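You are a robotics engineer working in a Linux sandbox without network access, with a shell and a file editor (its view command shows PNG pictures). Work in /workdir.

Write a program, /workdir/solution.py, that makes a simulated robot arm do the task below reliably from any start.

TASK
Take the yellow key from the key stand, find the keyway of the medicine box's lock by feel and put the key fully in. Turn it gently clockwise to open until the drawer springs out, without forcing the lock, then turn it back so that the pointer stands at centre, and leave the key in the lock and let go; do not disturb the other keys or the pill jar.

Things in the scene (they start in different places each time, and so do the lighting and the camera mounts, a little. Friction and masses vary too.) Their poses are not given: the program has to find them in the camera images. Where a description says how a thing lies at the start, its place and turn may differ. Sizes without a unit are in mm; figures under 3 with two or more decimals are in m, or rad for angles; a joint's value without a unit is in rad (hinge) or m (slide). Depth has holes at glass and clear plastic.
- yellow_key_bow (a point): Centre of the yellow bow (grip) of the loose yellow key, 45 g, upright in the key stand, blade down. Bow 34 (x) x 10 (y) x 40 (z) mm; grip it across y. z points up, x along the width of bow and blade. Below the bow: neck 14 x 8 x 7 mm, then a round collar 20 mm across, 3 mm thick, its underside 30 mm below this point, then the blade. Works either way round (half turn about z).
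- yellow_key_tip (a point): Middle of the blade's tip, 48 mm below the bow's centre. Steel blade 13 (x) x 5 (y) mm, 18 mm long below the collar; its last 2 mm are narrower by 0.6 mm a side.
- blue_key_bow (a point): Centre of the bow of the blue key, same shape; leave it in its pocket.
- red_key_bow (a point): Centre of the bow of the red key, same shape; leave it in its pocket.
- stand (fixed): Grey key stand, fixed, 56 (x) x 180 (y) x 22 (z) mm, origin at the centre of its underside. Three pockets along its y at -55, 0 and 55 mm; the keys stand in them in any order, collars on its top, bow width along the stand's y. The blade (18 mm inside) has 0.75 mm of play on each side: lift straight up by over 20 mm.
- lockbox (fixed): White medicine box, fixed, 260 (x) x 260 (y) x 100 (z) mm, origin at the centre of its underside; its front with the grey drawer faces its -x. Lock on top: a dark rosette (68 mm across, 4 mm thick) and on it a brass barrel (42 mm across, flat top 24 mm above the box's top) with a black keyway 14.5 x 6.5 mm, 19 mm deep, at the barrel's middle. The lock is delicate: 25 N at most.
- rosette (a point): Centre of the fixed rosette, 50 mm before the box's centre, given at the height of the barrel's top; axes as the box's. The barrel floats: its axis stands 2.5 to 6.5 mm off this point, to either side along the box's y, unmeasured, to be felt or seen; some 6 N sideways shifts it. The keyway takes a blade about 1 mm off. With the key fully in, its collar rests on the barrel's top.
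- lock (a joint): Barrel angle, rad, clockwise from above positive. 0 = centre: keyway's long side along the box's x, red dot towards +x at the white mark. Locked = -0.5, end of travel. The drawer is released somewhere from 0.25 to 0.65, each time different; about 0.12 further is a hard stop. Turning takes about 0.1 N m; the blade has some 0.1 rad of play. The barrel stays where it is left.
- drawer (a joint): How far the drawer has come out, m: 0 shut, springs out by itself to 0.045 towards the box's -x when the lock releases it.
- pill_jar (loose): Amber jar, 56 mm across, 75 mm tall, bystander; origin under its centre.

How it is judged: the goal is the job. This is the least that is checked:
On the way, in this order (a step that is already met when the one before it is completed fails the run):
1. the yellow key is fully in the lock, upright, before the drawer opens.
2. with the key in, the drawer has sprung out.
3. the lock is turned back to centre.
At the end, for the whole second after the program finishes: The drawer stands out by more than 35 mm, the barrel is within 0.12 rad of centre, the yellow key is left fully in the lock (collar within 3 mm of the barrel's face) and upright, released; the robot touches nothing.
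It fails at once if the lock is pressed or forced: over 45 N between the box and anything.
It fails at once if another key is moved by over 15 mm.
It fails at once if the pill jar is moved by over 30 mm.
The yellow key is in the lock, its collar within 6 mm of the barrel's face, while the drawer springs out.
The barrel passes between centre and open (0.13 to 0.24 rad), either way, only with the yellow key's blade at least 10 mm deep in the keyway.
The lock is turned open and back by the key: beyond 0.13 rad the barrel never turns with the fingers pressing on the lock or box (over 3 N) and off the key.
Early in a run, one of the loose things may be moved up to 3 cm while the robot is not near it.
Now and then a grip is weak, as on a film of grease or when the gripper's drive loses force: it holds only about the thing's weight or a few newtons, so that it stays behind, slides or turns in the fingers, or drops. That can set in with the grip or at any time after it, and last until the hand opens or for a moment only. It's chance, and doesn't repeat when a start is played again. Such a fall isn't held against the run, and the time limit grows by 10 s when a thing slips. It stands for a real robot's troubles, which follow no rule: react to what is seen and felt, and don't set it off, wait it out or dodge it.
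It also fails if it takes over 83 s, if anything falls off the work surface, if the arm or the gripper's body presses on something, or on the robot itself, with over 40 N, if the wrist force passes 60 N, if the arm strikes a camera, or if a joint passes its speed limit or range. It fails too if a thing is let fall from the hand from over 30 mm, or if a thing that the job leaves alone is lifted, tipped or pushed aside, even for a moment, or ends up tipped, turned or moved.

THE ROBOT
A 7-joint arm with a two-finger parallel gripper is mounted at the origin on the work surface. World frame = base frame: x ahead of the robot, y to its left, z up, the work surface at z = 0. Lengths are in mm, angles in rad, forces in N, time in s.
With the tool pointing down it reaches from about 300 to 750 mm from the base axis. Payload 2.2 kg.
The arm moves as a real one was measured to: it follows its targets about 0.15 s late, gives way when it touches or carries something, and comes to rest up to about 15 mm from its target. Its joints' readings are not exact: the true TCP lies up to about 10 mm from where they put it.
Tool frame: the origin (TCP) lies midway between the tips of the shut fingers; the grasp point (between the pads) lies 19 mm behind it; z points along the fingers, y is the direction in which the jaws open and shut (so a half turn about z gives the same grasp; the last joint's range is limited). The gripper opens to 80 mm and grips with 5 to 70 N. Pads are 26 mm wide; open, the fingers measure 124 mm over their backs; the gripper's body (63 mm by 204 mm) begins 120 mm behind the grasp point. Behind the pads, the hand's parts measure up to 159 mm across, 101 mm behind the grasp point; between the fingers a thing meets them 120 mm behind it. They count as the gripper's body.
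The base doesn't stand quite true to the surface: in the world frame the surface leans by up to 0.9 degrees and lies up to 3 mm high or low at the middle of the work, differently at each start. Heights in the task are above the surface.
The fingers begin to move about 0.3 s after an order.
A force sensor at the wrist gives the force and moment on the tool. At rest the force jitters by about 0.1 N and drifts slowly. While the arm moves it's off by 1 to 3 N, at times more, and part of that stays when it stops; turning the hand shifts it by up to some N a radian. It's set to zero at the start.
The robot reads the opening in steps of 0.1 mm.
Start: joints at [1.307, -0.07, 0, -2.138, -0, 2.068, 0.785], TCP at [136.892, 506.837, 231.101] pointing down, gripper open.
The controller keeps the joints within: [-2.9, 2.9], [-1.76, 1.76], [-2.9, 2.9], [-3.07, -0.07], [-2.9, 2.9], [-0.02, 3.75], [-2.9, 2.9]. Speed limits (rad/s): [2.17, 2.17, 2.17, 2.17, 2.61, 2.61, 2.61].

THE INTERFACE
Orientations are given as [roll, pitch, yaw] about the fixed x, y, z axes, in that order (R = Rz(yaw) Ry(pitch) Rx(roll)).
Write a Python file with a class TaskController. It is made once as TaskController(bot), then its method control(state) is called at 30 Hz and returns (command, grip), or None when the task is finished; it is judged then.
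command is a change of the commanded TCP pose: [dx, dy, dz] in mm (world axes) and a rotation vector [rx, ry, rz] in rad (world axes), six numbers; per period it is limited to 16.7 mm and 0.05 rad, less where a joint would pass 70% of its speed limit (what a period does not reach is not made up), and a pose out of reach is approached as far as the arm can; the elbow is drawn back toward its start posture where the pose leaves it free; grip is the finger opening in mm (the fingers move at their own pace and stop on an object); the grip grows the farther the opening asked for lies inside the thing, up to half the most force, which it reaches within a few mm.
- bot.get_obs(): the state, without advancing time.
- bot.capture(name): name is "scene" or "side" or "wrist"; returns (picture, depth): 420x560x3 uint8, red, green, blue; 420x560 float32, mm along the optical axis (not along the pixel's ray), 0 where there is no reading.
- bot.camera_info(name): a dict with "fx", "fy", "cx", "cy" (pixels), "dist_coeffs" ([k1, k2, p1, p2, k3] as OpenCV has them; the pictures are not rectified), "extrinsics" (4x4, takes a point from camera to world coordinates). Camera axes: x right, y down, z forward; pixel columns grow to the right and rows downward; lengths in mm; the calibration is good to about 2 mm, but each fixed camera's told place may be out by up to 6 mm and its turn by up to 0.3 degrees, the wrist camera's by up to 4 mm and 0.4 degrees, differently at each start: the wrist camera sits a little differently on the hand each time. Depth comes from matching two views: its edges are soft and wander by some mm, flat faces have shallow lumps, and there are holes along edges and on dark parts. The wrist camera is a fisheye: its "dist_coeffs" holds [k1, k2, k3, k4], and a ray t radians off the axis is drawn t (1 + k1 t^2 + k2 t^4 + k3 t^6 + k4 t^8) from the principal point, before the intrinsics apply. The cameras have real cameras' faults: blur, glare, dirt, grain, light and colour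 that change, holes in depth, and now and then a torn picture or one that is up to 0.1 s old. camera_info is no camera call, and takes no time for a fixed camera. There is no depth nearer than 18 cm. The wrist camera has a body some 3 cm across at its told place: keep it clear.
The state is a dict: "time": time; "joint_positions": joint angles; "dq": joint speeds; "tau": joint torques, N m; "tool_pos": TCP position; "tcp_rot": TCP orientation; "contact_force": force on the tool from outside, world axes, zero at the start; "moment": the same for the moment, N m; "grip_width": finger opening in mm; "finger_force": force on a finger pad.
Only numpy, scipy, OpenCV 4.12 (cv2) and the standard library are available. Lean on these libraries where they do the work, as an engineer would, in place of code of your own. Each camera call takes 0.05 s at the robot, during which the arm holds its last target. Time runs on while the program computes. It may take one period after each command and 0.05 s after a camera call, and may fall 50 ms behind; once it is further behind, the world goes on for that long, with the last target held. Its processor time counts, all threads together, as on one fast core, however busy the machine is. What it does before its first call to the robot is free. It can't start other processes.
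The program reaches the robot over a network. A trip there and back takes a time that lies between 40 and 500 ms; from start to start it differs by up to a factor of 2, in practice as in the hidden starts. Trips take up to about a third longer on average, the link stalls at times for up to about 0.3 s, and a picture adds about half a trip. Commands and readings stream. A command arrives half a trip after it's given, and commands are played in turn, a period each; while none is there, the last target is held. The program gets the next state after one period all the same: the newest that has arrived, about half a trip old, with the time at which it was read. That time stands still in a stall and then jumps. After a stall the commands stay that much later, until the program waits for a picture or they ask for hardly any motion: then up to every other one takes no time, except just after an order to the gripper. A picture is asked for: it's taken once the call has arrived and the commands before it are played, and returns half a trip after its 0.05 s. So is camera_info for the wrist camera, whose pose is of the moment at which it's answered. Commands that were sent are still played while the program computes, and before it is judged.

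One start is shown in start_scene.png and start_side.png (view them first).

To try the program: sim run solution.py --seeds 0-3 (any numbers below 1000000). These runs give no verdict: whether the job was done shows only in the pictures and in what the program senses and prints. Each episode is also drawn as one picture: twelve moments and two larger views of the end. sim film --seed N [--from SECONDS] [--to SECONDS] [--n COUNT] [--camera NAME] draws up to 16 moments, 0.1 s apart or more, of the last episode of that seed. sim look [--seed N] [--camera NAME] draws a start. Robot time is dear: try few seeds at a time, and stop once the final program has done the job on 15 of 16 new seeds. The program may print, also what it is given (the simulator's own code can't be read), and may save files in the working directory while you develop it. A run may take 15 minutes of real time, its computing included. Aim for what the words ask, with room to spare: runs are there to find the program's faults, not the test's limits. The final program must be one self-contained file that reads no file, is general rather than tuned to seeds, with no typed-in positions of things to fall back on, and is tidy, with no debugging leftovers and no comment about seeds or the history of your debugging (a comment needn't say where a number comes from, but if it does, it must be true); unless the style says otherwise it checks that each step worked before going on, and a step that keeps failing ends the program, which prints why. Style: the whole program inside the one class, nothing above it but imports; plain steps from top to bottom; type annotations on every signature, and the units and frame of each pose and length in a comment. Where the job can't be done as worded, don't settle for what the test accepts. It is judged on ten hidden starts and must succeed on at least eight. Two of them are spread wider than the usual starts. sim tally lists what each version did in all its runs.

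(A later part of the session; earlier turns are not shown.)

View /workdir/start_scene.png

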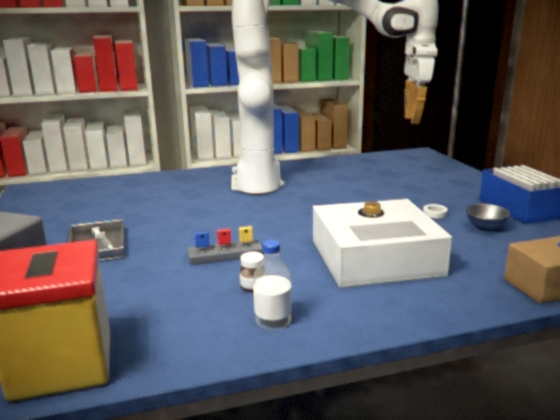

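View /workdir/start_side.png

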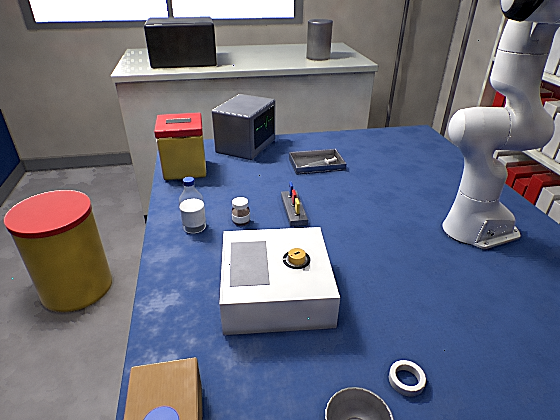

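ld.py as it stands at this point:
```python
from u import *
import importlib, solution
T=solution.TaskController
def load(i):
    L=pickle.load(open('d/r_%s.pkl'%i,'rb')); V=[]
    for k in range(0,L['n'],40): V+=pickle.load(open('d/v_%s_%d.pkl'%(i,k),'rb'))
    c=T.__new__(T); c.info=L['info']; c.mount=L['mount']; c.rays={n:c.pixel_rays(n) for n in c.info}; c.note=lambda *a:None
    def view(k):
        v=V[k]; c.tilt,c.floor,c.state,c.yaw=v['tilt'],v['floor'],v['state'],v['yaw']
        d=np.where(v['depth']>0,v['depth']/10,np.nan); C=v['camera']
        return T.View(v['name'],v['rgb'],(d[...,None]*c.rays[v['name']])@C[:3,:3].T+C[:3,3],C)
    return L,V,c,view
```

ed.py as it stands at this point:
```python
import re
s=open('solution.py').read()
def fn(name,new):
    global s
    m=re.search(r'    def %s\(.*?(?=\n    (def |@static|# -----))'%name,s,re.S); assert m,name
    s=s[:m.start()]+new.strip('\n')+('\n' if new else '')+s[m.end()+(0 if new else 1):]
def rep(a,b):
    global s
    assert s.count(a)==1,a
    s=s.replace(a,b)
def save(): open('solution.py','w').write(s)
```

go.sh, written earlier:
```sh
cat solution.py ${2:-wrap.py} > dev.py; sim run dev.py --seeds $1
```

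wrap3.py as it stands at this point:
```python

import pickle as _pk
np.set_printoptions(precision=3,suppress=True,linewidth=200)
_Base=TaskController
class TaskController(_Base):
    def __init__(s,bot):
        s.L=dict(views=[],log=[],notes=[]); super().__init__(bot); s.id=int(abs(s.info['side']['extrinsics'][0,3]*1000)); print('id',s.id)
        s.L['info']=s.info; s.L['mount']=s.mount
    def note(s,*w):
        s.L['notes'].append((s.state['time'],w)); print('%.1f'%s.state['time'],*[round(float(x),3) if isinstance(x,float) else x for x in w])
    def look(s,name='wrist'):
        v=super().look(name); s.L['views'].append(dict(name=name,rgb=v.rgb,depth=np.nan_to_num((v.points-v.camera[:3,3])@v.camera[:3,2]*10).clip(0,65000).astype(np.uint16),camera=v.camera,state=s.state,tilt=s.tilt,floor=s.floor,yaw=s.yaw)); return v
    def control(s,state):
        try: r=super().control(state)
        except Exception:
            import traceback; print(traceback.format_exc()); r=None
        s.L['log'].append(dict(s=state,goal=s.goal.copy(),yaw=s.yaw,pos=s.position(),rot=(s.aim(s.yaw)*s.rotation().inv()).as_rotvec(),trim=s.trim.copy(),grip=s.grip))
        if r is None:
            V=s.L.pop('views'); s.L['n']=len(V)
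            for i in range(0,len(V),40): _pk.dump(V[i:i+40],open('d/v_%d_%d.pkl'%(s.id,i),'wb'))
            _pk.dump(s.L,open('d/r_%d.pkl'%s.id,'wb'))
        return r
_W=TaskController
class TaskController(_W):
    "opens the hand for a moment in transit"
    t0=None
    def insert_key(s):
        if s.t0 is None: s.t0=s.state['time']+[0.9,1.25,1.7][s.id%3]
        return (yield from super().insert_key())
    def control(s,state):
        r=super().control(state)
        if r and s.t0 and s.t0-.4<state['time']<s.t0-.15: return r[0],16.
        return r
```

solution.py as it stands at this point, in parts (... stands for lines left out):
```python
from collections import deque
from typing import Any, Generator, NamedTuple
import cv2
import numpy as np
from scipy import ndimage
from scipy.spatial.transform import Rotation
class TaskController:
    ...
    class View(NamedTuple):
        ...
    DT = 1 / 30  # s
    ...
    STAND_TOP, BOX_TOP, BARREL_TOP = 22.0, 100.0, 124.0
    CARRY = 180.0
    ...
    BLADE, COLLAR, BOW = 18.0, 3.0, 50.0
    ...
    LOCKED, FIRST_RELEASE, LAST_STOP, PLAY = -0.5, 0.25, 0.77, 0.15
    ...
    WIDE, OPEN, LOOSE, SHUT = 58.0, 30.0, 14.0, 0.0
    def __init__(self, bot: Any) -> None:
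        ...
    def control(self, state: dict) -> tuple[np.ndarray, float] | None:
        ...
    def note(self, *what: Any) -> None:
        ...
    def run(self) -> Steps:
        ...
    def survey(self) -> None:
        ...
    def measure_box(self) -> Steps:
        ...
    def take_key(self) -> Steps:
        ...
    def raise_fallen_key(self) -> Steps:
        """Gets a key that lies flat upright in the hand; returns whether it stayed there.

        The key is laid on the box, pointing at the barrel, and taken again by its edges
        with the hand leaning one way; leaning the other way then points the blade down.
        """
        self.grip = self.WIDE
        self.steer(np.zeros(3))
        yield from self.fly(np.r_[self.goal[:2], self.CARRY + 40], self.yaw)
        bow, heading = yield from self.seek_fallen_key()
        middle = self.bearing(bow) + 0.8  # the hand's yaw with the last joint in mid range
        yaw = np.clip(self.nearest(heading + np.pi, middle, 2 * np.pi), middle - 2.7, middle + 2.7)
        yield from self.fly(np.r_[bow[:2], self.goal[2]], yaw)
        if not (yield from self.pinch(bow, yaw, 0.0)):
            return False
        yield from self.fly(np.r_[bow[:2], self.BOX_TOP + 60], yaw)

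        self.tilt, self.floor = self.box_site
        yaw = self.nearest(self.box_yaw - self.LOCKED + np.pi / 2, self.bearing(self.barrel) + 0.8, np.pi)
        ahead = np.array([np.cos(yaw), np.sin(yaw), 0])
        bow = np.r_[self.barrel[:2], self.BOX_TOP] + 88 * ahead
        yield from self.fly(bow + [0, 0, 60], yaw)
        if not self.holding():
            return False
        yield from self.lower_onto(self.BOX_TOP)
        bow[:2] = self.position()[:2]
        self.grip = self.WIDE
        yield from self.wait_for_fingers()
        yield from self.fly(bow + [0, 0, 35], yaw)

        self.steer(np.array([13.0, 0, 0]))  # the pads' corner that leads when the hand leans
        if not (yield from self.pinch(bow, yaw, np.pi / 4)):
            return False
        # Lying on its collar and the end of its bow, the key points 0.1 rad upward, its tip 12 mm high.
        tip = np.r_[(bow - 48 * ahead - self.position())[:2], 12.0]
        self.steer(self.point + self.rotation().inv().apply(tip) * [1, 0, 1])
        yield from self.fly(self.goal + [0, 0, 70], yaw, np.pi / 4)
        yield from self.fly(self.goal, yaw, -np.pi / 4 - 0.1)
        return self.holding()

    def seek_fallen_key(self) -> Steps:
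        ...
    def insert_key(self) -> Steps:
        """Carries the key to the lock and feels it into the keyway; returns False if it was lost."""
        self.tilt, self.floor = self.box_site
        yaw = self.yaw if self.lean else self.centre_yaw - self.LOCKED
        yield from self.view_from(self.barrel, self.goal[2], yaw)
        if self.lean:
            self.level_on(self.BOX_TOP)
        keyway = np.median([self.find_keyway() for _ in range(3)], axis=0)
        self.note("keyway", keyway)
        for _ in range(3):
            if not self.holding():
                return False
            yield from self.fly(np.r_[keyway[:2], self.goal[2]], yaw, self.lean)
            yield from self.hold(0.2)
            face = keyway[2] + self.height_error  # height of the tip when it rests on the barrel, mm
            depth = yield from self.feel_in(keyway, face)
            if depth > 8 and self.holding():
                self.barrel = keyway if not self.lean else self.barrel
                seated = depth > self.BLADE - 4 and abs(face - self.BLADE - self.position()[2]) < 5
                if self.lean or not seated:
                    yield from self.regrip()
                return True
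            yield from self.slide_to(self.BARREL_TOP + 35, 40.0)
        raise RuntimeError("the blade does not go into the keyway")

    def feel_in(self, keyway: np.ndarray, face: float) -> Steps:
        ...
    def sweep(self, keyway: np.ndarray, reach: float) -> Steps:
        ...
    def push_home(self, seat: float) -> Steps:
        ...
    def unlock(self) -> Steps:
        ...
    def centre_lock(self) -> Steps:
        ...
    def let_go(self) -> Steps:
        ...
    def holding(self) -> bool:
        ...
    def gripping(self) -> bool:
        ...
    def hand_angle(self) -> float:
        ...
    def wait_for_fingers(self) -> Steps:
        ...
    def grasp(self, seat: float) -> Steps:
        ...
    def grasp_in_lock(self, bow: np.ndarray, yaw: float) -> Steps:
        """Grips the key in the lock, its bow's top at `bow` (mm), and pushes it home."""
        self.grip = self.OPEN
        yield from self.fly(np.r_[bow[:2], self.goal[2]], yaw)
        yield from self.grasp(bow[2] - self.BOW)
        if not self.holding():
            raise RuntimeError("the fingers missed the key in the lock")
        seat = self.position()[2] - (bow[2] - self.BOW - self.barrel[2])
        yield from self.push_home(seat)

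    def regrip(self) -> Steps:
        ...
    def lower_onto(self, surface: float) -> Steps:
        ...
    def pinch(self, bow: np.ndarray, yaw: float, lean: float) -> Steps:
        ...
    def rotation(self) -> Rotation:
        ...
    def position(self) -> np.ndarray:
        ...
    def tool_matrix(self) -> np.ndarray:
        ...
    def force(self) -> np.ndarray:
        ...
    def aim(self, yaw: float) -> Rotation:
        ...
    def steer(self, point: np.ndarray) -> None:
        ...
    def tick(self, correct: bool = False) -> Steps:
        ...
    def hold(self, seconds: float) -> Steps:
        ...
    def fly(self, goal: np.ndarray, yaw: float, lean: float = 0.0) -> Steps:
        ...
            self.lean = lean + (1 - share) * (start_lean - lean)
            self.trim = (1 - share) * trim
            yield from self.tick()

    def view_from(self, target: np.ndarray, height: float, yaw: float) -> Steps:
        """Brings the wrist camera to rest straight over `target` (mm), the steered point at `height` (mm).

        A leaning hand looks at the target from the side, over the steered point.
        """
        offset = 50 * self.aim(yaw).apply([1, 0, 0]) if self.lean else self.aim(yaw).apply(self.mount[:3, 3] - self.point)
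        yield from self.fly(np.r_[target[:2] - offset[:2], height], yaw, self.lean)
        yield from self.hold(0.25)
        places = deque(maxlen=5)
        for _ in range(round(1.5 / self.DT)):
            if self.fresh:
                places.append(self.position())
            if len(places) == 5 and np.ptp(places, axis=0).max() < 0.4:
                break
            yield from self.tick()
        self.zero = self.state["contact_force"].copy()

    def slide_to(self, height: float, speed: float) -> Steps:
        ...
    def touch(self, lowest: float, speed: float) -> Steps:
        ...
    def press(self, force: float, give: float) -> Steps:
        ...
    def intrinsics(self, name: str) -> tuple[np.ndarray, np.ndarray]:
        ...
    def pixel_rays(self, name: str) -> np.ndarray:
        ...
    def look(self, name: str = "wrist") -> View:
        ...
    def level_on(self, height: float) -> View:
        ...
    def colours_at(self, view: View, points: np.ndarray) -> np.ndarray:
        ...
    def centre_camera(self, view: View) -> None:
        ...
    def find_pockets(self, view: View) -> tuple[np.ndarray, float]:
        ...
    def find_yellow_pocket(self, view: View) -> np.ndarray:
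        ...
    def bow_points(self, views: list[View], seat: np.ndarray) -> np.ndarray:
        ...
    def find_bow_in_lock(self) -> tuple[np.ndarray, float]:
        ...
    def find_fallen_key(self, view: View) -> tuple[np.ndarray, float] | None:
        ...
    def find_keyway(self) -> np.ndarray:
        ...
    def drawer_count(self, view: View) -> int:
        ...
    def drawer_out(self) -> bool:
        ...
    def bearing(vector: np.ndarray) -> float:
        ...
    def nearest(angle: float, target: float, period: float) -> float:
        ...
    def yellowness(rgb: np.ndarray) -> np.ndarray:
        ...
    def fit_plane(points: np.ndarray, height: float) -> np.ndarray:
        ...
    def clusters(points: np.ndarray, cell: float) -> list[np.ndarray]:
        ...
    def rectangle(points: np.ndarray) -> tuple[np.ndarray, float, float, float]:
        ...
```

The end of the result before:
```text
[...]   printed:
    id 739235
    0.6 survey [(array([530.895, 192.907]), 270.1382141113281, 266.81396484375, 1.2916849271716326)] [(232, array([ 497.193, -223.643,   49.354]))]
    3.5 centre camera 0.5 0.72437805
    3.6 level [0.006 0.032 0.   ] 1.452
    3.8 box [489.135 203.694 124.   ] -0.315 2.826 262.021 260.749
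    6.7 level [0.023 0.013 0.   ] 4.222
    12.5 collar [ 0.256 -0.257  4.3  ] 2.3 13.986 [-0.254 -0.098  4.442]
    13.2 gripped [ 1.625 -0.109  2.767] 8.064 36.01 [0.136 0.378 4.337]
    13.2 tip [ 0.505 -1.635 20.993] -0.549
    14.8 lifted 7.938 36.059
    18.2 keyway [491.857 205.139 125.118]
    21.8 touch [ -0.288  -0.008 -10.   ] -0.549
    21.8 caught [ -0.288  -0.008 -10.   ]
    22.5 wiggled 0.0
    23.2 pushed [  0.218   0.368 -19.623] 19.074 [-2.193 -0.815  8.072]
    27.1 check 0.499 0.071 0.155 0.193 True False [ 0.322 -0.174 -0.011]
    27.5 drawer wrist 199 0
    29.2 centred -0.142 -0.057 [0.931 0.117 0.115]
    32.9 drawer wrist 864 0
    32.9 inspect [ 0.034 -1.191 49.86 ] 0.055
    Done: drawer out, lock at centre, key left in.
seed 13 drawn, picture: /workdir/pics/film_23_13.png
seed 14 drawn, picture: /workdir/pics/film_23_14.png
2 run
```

```bash
cd /workdir; sim film --seed 13 --from 16 --to 48 --n 16 --camera side; python3 -c "
from ld import *
L,V,c,view=load('747332'); print(len(V)); o=[]
for k in (-9,-7,-1):
  v=view(k); o.append(np.vstack([v.rgb[...,::-1],zimg(np.nan_to_num(v.points),np.nan_to_num(v.points[...,2]))]))
cv2.imwrite('m.png',np.hstack(o))
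for t,w in L['notes'][-6:]: print(w)
print(V[-1]['state']['joint_positions'])
"
```

View /workdir/m.png

```text
picture: /workdir/pics/part_0_13.png
23
('fallen', array([424.907, 156.401]), 0.0, 66.23921203613281, 39.565025329589844, 3.3016408786468805, np.float32(0.26771653))
('level', array([-0.001,  0.016, -0.   ]), np.float64(7.347471466688173))
('fallen', array([424.328, 155.347]), 0.0, 66.73481750488281, 33.41486740112305, -3.0340594851603035, np.float32(0.30769232))
('pinched', array([ 2.129,  1.269, -2.326]), 31.5, 35.887348787655355, array([-0.117,  0.293,  3.605]))
('pinched', array([ 3.442,  1.066, -3.432]), 31.248, 35.81654085370246, array([ 0.512, -0.334,  3.643]))
('level', array([ 0.038, -0.01 ,  0.   ]), np.float64(2.917580924805847))
[-0.16   0.392  0.096 -1.751  0.771  1.678 -1.487]
```

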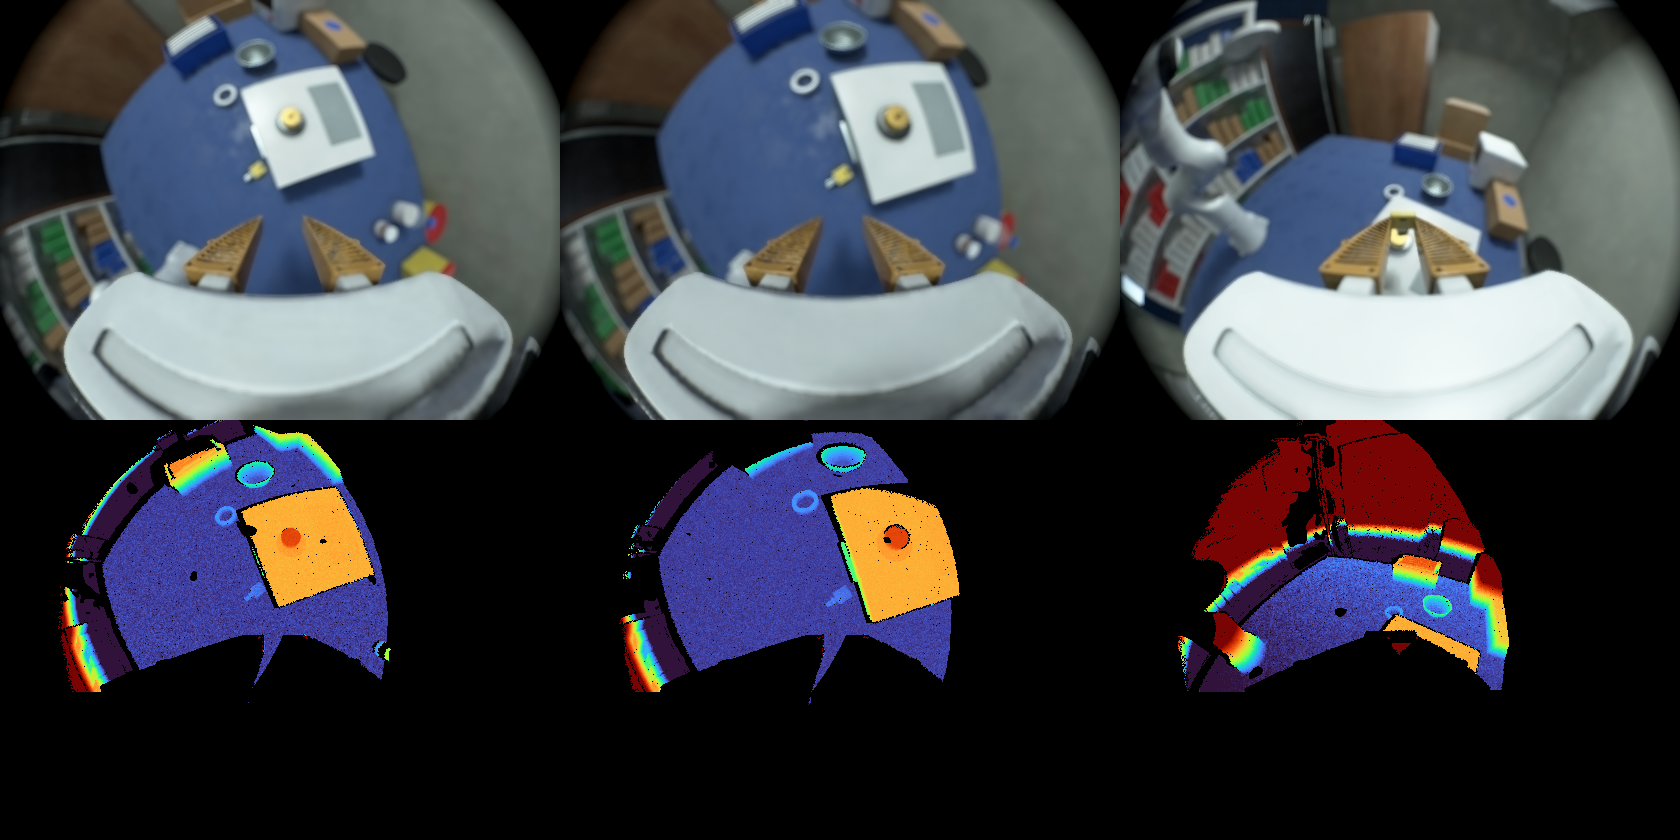

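View /workdir/pics/part_0_13.png

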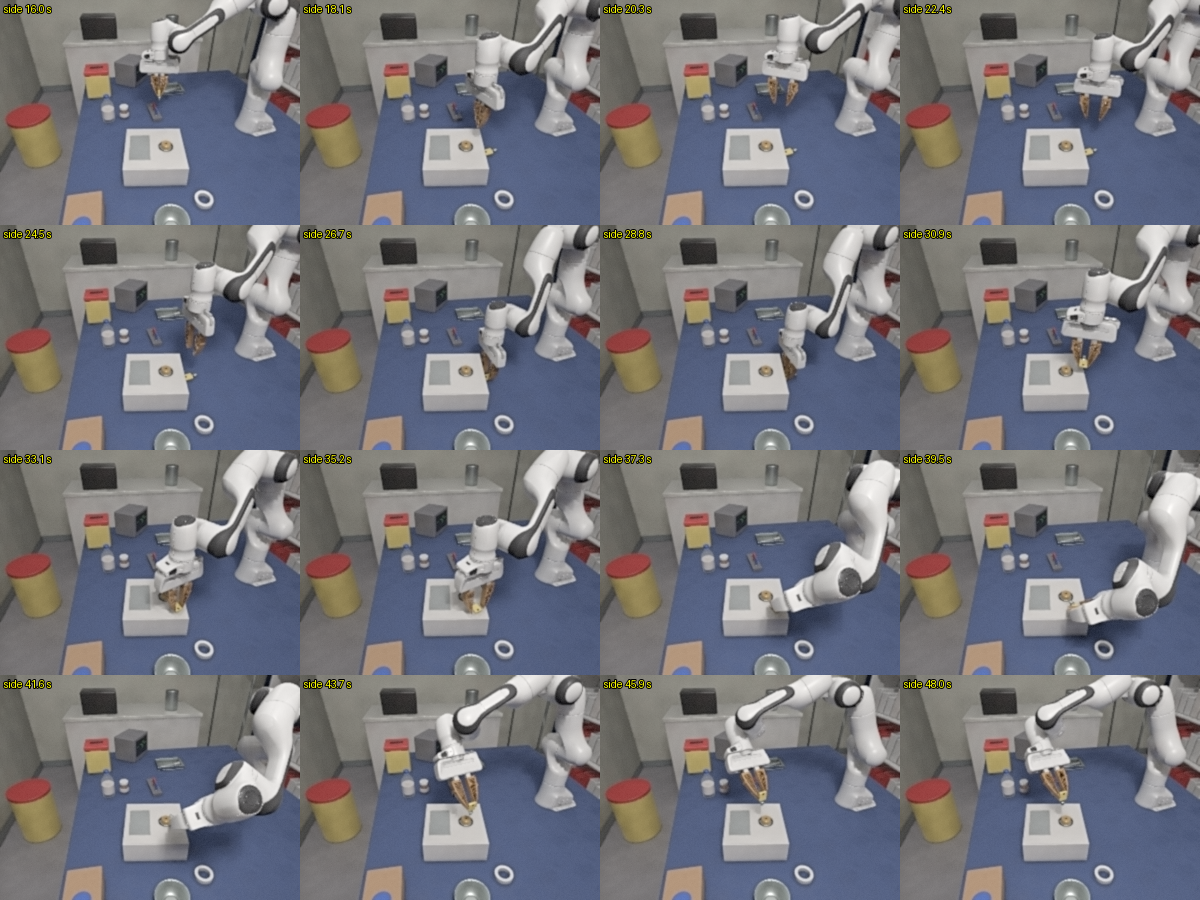

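```bash
cd /workdir; python3 - <<'E'
from ed import *
rep('''        A leaning hand looks at the target from the side, over the steered point.
        """
        offset = 50 * self.aim(yaw).apply([1, 0, 0]) if self.lean else self.aim(yaw).apply(self.mount[:3, 3] - self.point)
''','''        A leaning hand stands back instead, so that the camera sees the target over the fingertips.
        """
        offset = self.aim(yaw).apply(self.mount[:3, 3] - self.point)
        if self.lean:
            offset = 150 * np.array([np.cos(yaw), np.sin(yaw)])
''')
rep('''        yield from self.view_from(self.barrel, self.goal[2], yaw)
        if self.lean:
''','''        yield from self.view_from(self.barrel, self.BARREL_TOP + 35, yaw)
        if not self.holding():
            return False
        if self.lean:
''')
rep('''        yield from self.fly(self.goal + [0, 0, 70], yaw, np.pi / 4)
        yield from self.fly(self.goal, yaw, -np.pi / 4 - 0.1)
''','''        yield from self.fly(np.r_[self.goal[:2], self.BARREL_TOP + 35], yaw, np.pi / 4)
        yield from self.fly(self.goal - 150 * ahead, yaw, -np.pi / 4 - 0.1)
''')
rep('''        yield from self.fly(np.r_[self.goal[:2], self.CARRY + 40], self.yaw)
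''','''        yield from self.fly(np.r_[self.goal[:2], self.CARRY], self.yaw, self.lean)
''')
rep('''        yield from self.fly(np.r_[bow[:2], self.goal[2]], yaw)
        if not (yield from self.pinch''','''        yield from self.fly(np.r_[bow[:2], self.BOX_TOP + 50], yaw)
        if not (yield from self.pinch''')
rep('''        yield from self.fly(np.r_[self.goal[:2], self.CARRY], self.yaw, self.lean)
''','''        yield from self.fly(np.r_[self.goal[:2], self.CARRY], self.yaw)
''')
rep('''        yield from self.fly(bow + [0, 0, 35], yaw)
''','''        yield from self.fly(bow + [0, 0, 25], yaw)
''')
save()
E
sed -i "s/s.t0-.4<state\['time'\]<s.t0-.15/s.t0-.5<state['time']<s.t0-.15/" wrap3.py
sh go.sh 13-15 wrap3.py | grep -v -e stand -e colours
```

```text
seed 13: ran (30.12 s, 0.3 s of it while the program computed)
  peaks (forces smoothed over 0.04 s; joint_speed as a share of its limit): {'wrist_N': 6.24, 'joint_speed': 0.54}
  printed:
    id 747332
    0.4 survey [(array([593.335, 193.849]), 273.2528991699219, 271.109375, 3.0078188762418048)] [(210, array([ 517.778, -274.873,   50.894]))]
    3.3 centre camera 2.5 0.93002975
    3.5 level [0.002 0.022 0.   ] 7.277
    3.6 box [555.167 204.874 124.   ] -0.15 -0.15 259.83 259.678
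    6.5 level [0.013 0.003 0.   ] 5.581
    12.3 collar [ 0.494 -0.414  6.819] 0.319 13.986 [-1.224 -0.067  4.127]
    13.0 gripped [ 1.605 -0.596  4.746] 8.064 36.239 [-0.956 -0.014  4.67 ]
    13.0 tip [ 0.717 -1.615 20.995] -2.668
    14.7 lifted 8.064 36.159
    The key is not in the hand; fetching it again.
    20.2 level [0.003 0.016 0.   ] 7.174
    24.3 level [0.002 0.018 0.   ] 8.401
    28.6 level [0.003 0.012 0.   ] 7.043
    Stopped: the key is not seen lying flat and free
seed 14: ran (72.17 s, 0.34 s of it while the program computed)
  peaks (forces smoothed over 0.04 s; joint_speed as a share of its limit): {'wrist_N': 7.8, 'joint_speed': 0.55}
  printed:
    id 739235
    0.6 survey [(array([526.471, 192.401]), 276.2319641113281, 271.73291015625, 2.8445131724078734)] [(219, array([ 498.294, -222.218,   51.002]))]
    3.6 centre camera 0.0 0.6190514
    3.7 level [0.006 0.033 0.   ] 1.35
    3.9 box [489.044 204.073 124.   ] -0.315 2.827 261.121 260.44
    6.8 level [0.023 0.014 0.   ] 4.229
    12.5 collar [ 0.206 -0.23   4.319] 2.319 13.986 [0.162 0.236 3.903]
    13.2 gripped [ 1.322 -0.261  3.229] 8.064 35.745 [0.566 0.414 3.825]
    13.2 tip [ 0.589 -1.298 20.995] -0.447
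    14.8 lifted 7.938 35.813
    The key is not in the hand; fetching it again.
    21.0 level [0.01  0.026 0.   ] 2.704
    21.1 fallen [556.219 242.344] 100.0 68.838 34.504 -2.175 0.28834355
    22.6 level [0.011 0.028 0.   ] 2.629
    22.7 fallen [556.584 243.331] 100.0 67.659 33.643 -2.16 0.3220339
    26.8 pinched [ 2.672  0.311 -0.483] 31.5 35.376 [ 0.181 -0.022  1.771]
    37.0 pinched [ 1.526  0.923 -2.441] 31.248 35.527 [0.335 0.061 2.449]
    41.9 level [0.019 0.003 0.   ] -4.369
    42.2 depth centre (486.4121398925781, 198.8524169921875) 23.097
    42.4 depth centre (485.7146301269531, 198.4525909423828) 22.898
    42.5 depth centre (485.7337646484375, 198.85525512695312) 22.548
    42.5 keyway [485.734 198.852 122.105]
    46.4 touch [ 0.325  2.015 -4.422] -0.447
    47.4 caught [-1.536  4.048 -6.295]
    49.0 wiggled 0.067
    49.7 pushed [ -0.128   3.516 -22.295] 17.873 [-0.789 -0.606  4.875]
    49.7 regrip 28.35 34.999 1.079
    59.5 collar [0.11  0.314 4.459] 1.459 13.986 [-1.25   0.501  3.659]
    60.1 gripped [0.343 0.387 2.569] 8.064 35.211 [-1.419  0.32   4.943]
    60.4 wiggled 0.0
    64.9 check 0.506 0.068 0.155 0.195 True False [-3.212 -0.387  3.721]
    65.4 drawer wrist 927 0
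    67.1 centred -0.144 -0.049 [-0.509  1.472  2.3  ]
    70.7 drawer wrist 871 0
    70.7 inspect [ 3.163  0.905 50.992] 0.057
    Done: drawer out, lock at centre, key left in.
seed 15: stopped at 83.00 s: out of time (83.0 s, 0.1 s of it while the program computed)
  peaks (forces smoothed over 0.04 s; joint_speed as a share of its limit): {'wrist_N': 8.94, 'joint_speed': 0.76}
  printed:
    id 745811
    0.4 survey [(array([675.45 , -18.922]), 273.3410949707031, 270.3975830078125, 3.048272426358163)] [(253, array([ 526.865, -416.507,   50.803]))]
    4.1 centre camera -5.0 0.57301486
    4.2 level [-0.001  0.019  0.   ] 4.574
    4.4 box [631.12  -17.246 124.   ] -0.099 -0.099 261.564 259.855
    8.0 level [ 0.018 -0.     0.   ] -0.706
    13.7 collar [ 2.018 -1.063  7.334] 0.834 13.986 [-0.227  0.87   3.694]
    14.3 gripped [ 4.052 -0.852  5.31 ] 8.064 36.442 [0.566 1.135 5.4  ]
    14.3 tip [ 1.696 -3.925 20.973] -2.325
    16.0 lifted 8.064 36.247
    The key is not in the hand; fetching it again.
    20.7 level [0.005 0.012 0.   ] 2.25
    20.8 fallen [559.618 -56.354] 100.0 65.608 33.592 -2.171 0.22222222
    22.2 level [0.005 0.018 0.   ] 2.204
    22.3 fallen [560.322 -54.317] 100.0 67.416 33.22 -2.155 0.29045644
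    26.4 pinched [ 1.67  -1.03  -1.048] 31.5 35.324 [-0.046 -0.117  1.825]
    37.4 pinched [ 4.336  0.046 -4.249] 31.374 35.838 [ 0.467 -0.086  4.213]
    42.3 level [0.02  0.004 0.   ] -2.687
    42.6 depth centre (626.7887573242188, -23.366985321044922) 22.568
    42.8 depth centre (626.8792724609375, -22.563495635986328) 23.696
    43.0 depth centre (628.0570678710938, -23.227420806884766) 22.392
    43.1 depth centre (626.2651977539062, -22.772130966186523) 23.224
    43.1 keyway [626.789 -23.227 123.6  ]
    46.1 touch [-14.193   0.656  -6.913] -2.325
    49.1 caught [-0.788  1.981 -8.616]
    50.3 wiggled 0.0
    51.0 pushed [  0.201   3.2   -24.477] 17.564 [-0.593  0.49   3.318]
    51.0 regrip 31.374 34.933 -2.067
    60.1 collar [-8.401 -1.987  2.718] 3.218 13.986 [ 1.225 -3.343  4.05 ]
    60.7 gripped [-7.105 -4.015  0.968] 8.064 35.552 [ 1.9   -4.302  4.332]
    61.1 wiggled 0.0
    65.2 check 0.494 0.087 0.16 0.207 True False [0.22  2.237 2.831]
    65.7 drawer wrist 1 0
    65.8 drawer side 0 0
    66.0 drawer wrist 1 0
    66.2 drawer side 0 0
    66.9 check 0.564 0.085 0.156 0.207 True False [1.718 2.904 2.111]
    67.4 drawer wrist 2 0
    67.5 drawer side 0 0
    67.6 drawer wrist 0 0
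    67.8 drawer side 0 0
    68.2 check 0.615 0.039 0.156 0.207 True False [1.926 2.851 1.753]
    68.7 drawer wrist 0 0
    68.9 drawer side 0 0
    69.0 drawer wrist 0 0
    69.2 drawer side 0 0
    69.5 check 0.655 0.011 0.156 0.207 True False [2.854 2.8   1.279]
    70.1 drawer wrist 0 0
    70.3 drawer side 0 0
    70.4 drawer wrist 0 0
    70.6 drawer side 0 0
    71.0 check 0.706 -0.091 0.155 0.207 True False [2.514 3.09  1.815]
    71.5 drawer wrist 644 0
    73.9 centred -0.141 -0.028 [-2.229 -1.582  4.58 ]
    78.0 drawer wrist 718 0
    78.0 inspect [ 0.099 -0.411 47.961] 0.137
    Not right yet (drawer out: True, key fully in: True, lock at centre: False).
    81.6 collar [-10.089   0.301   4.074] 1.574 13.986 [-1.344  0.359  4.549]
    82.2 gripped [-9.487 -0.279  1.412] 7.938 37.645 [-1.365 -0.069  6.213]
    82.4 wiggled 0.0
seed 13 drawn, picture: /workdir/pics/film_26_13.png
seed 14 drawn, picture: /workdir/pics/film_26_14.png
seed 15 drawn, picture: /workdir/pics/film_26_15.png
3 run
```

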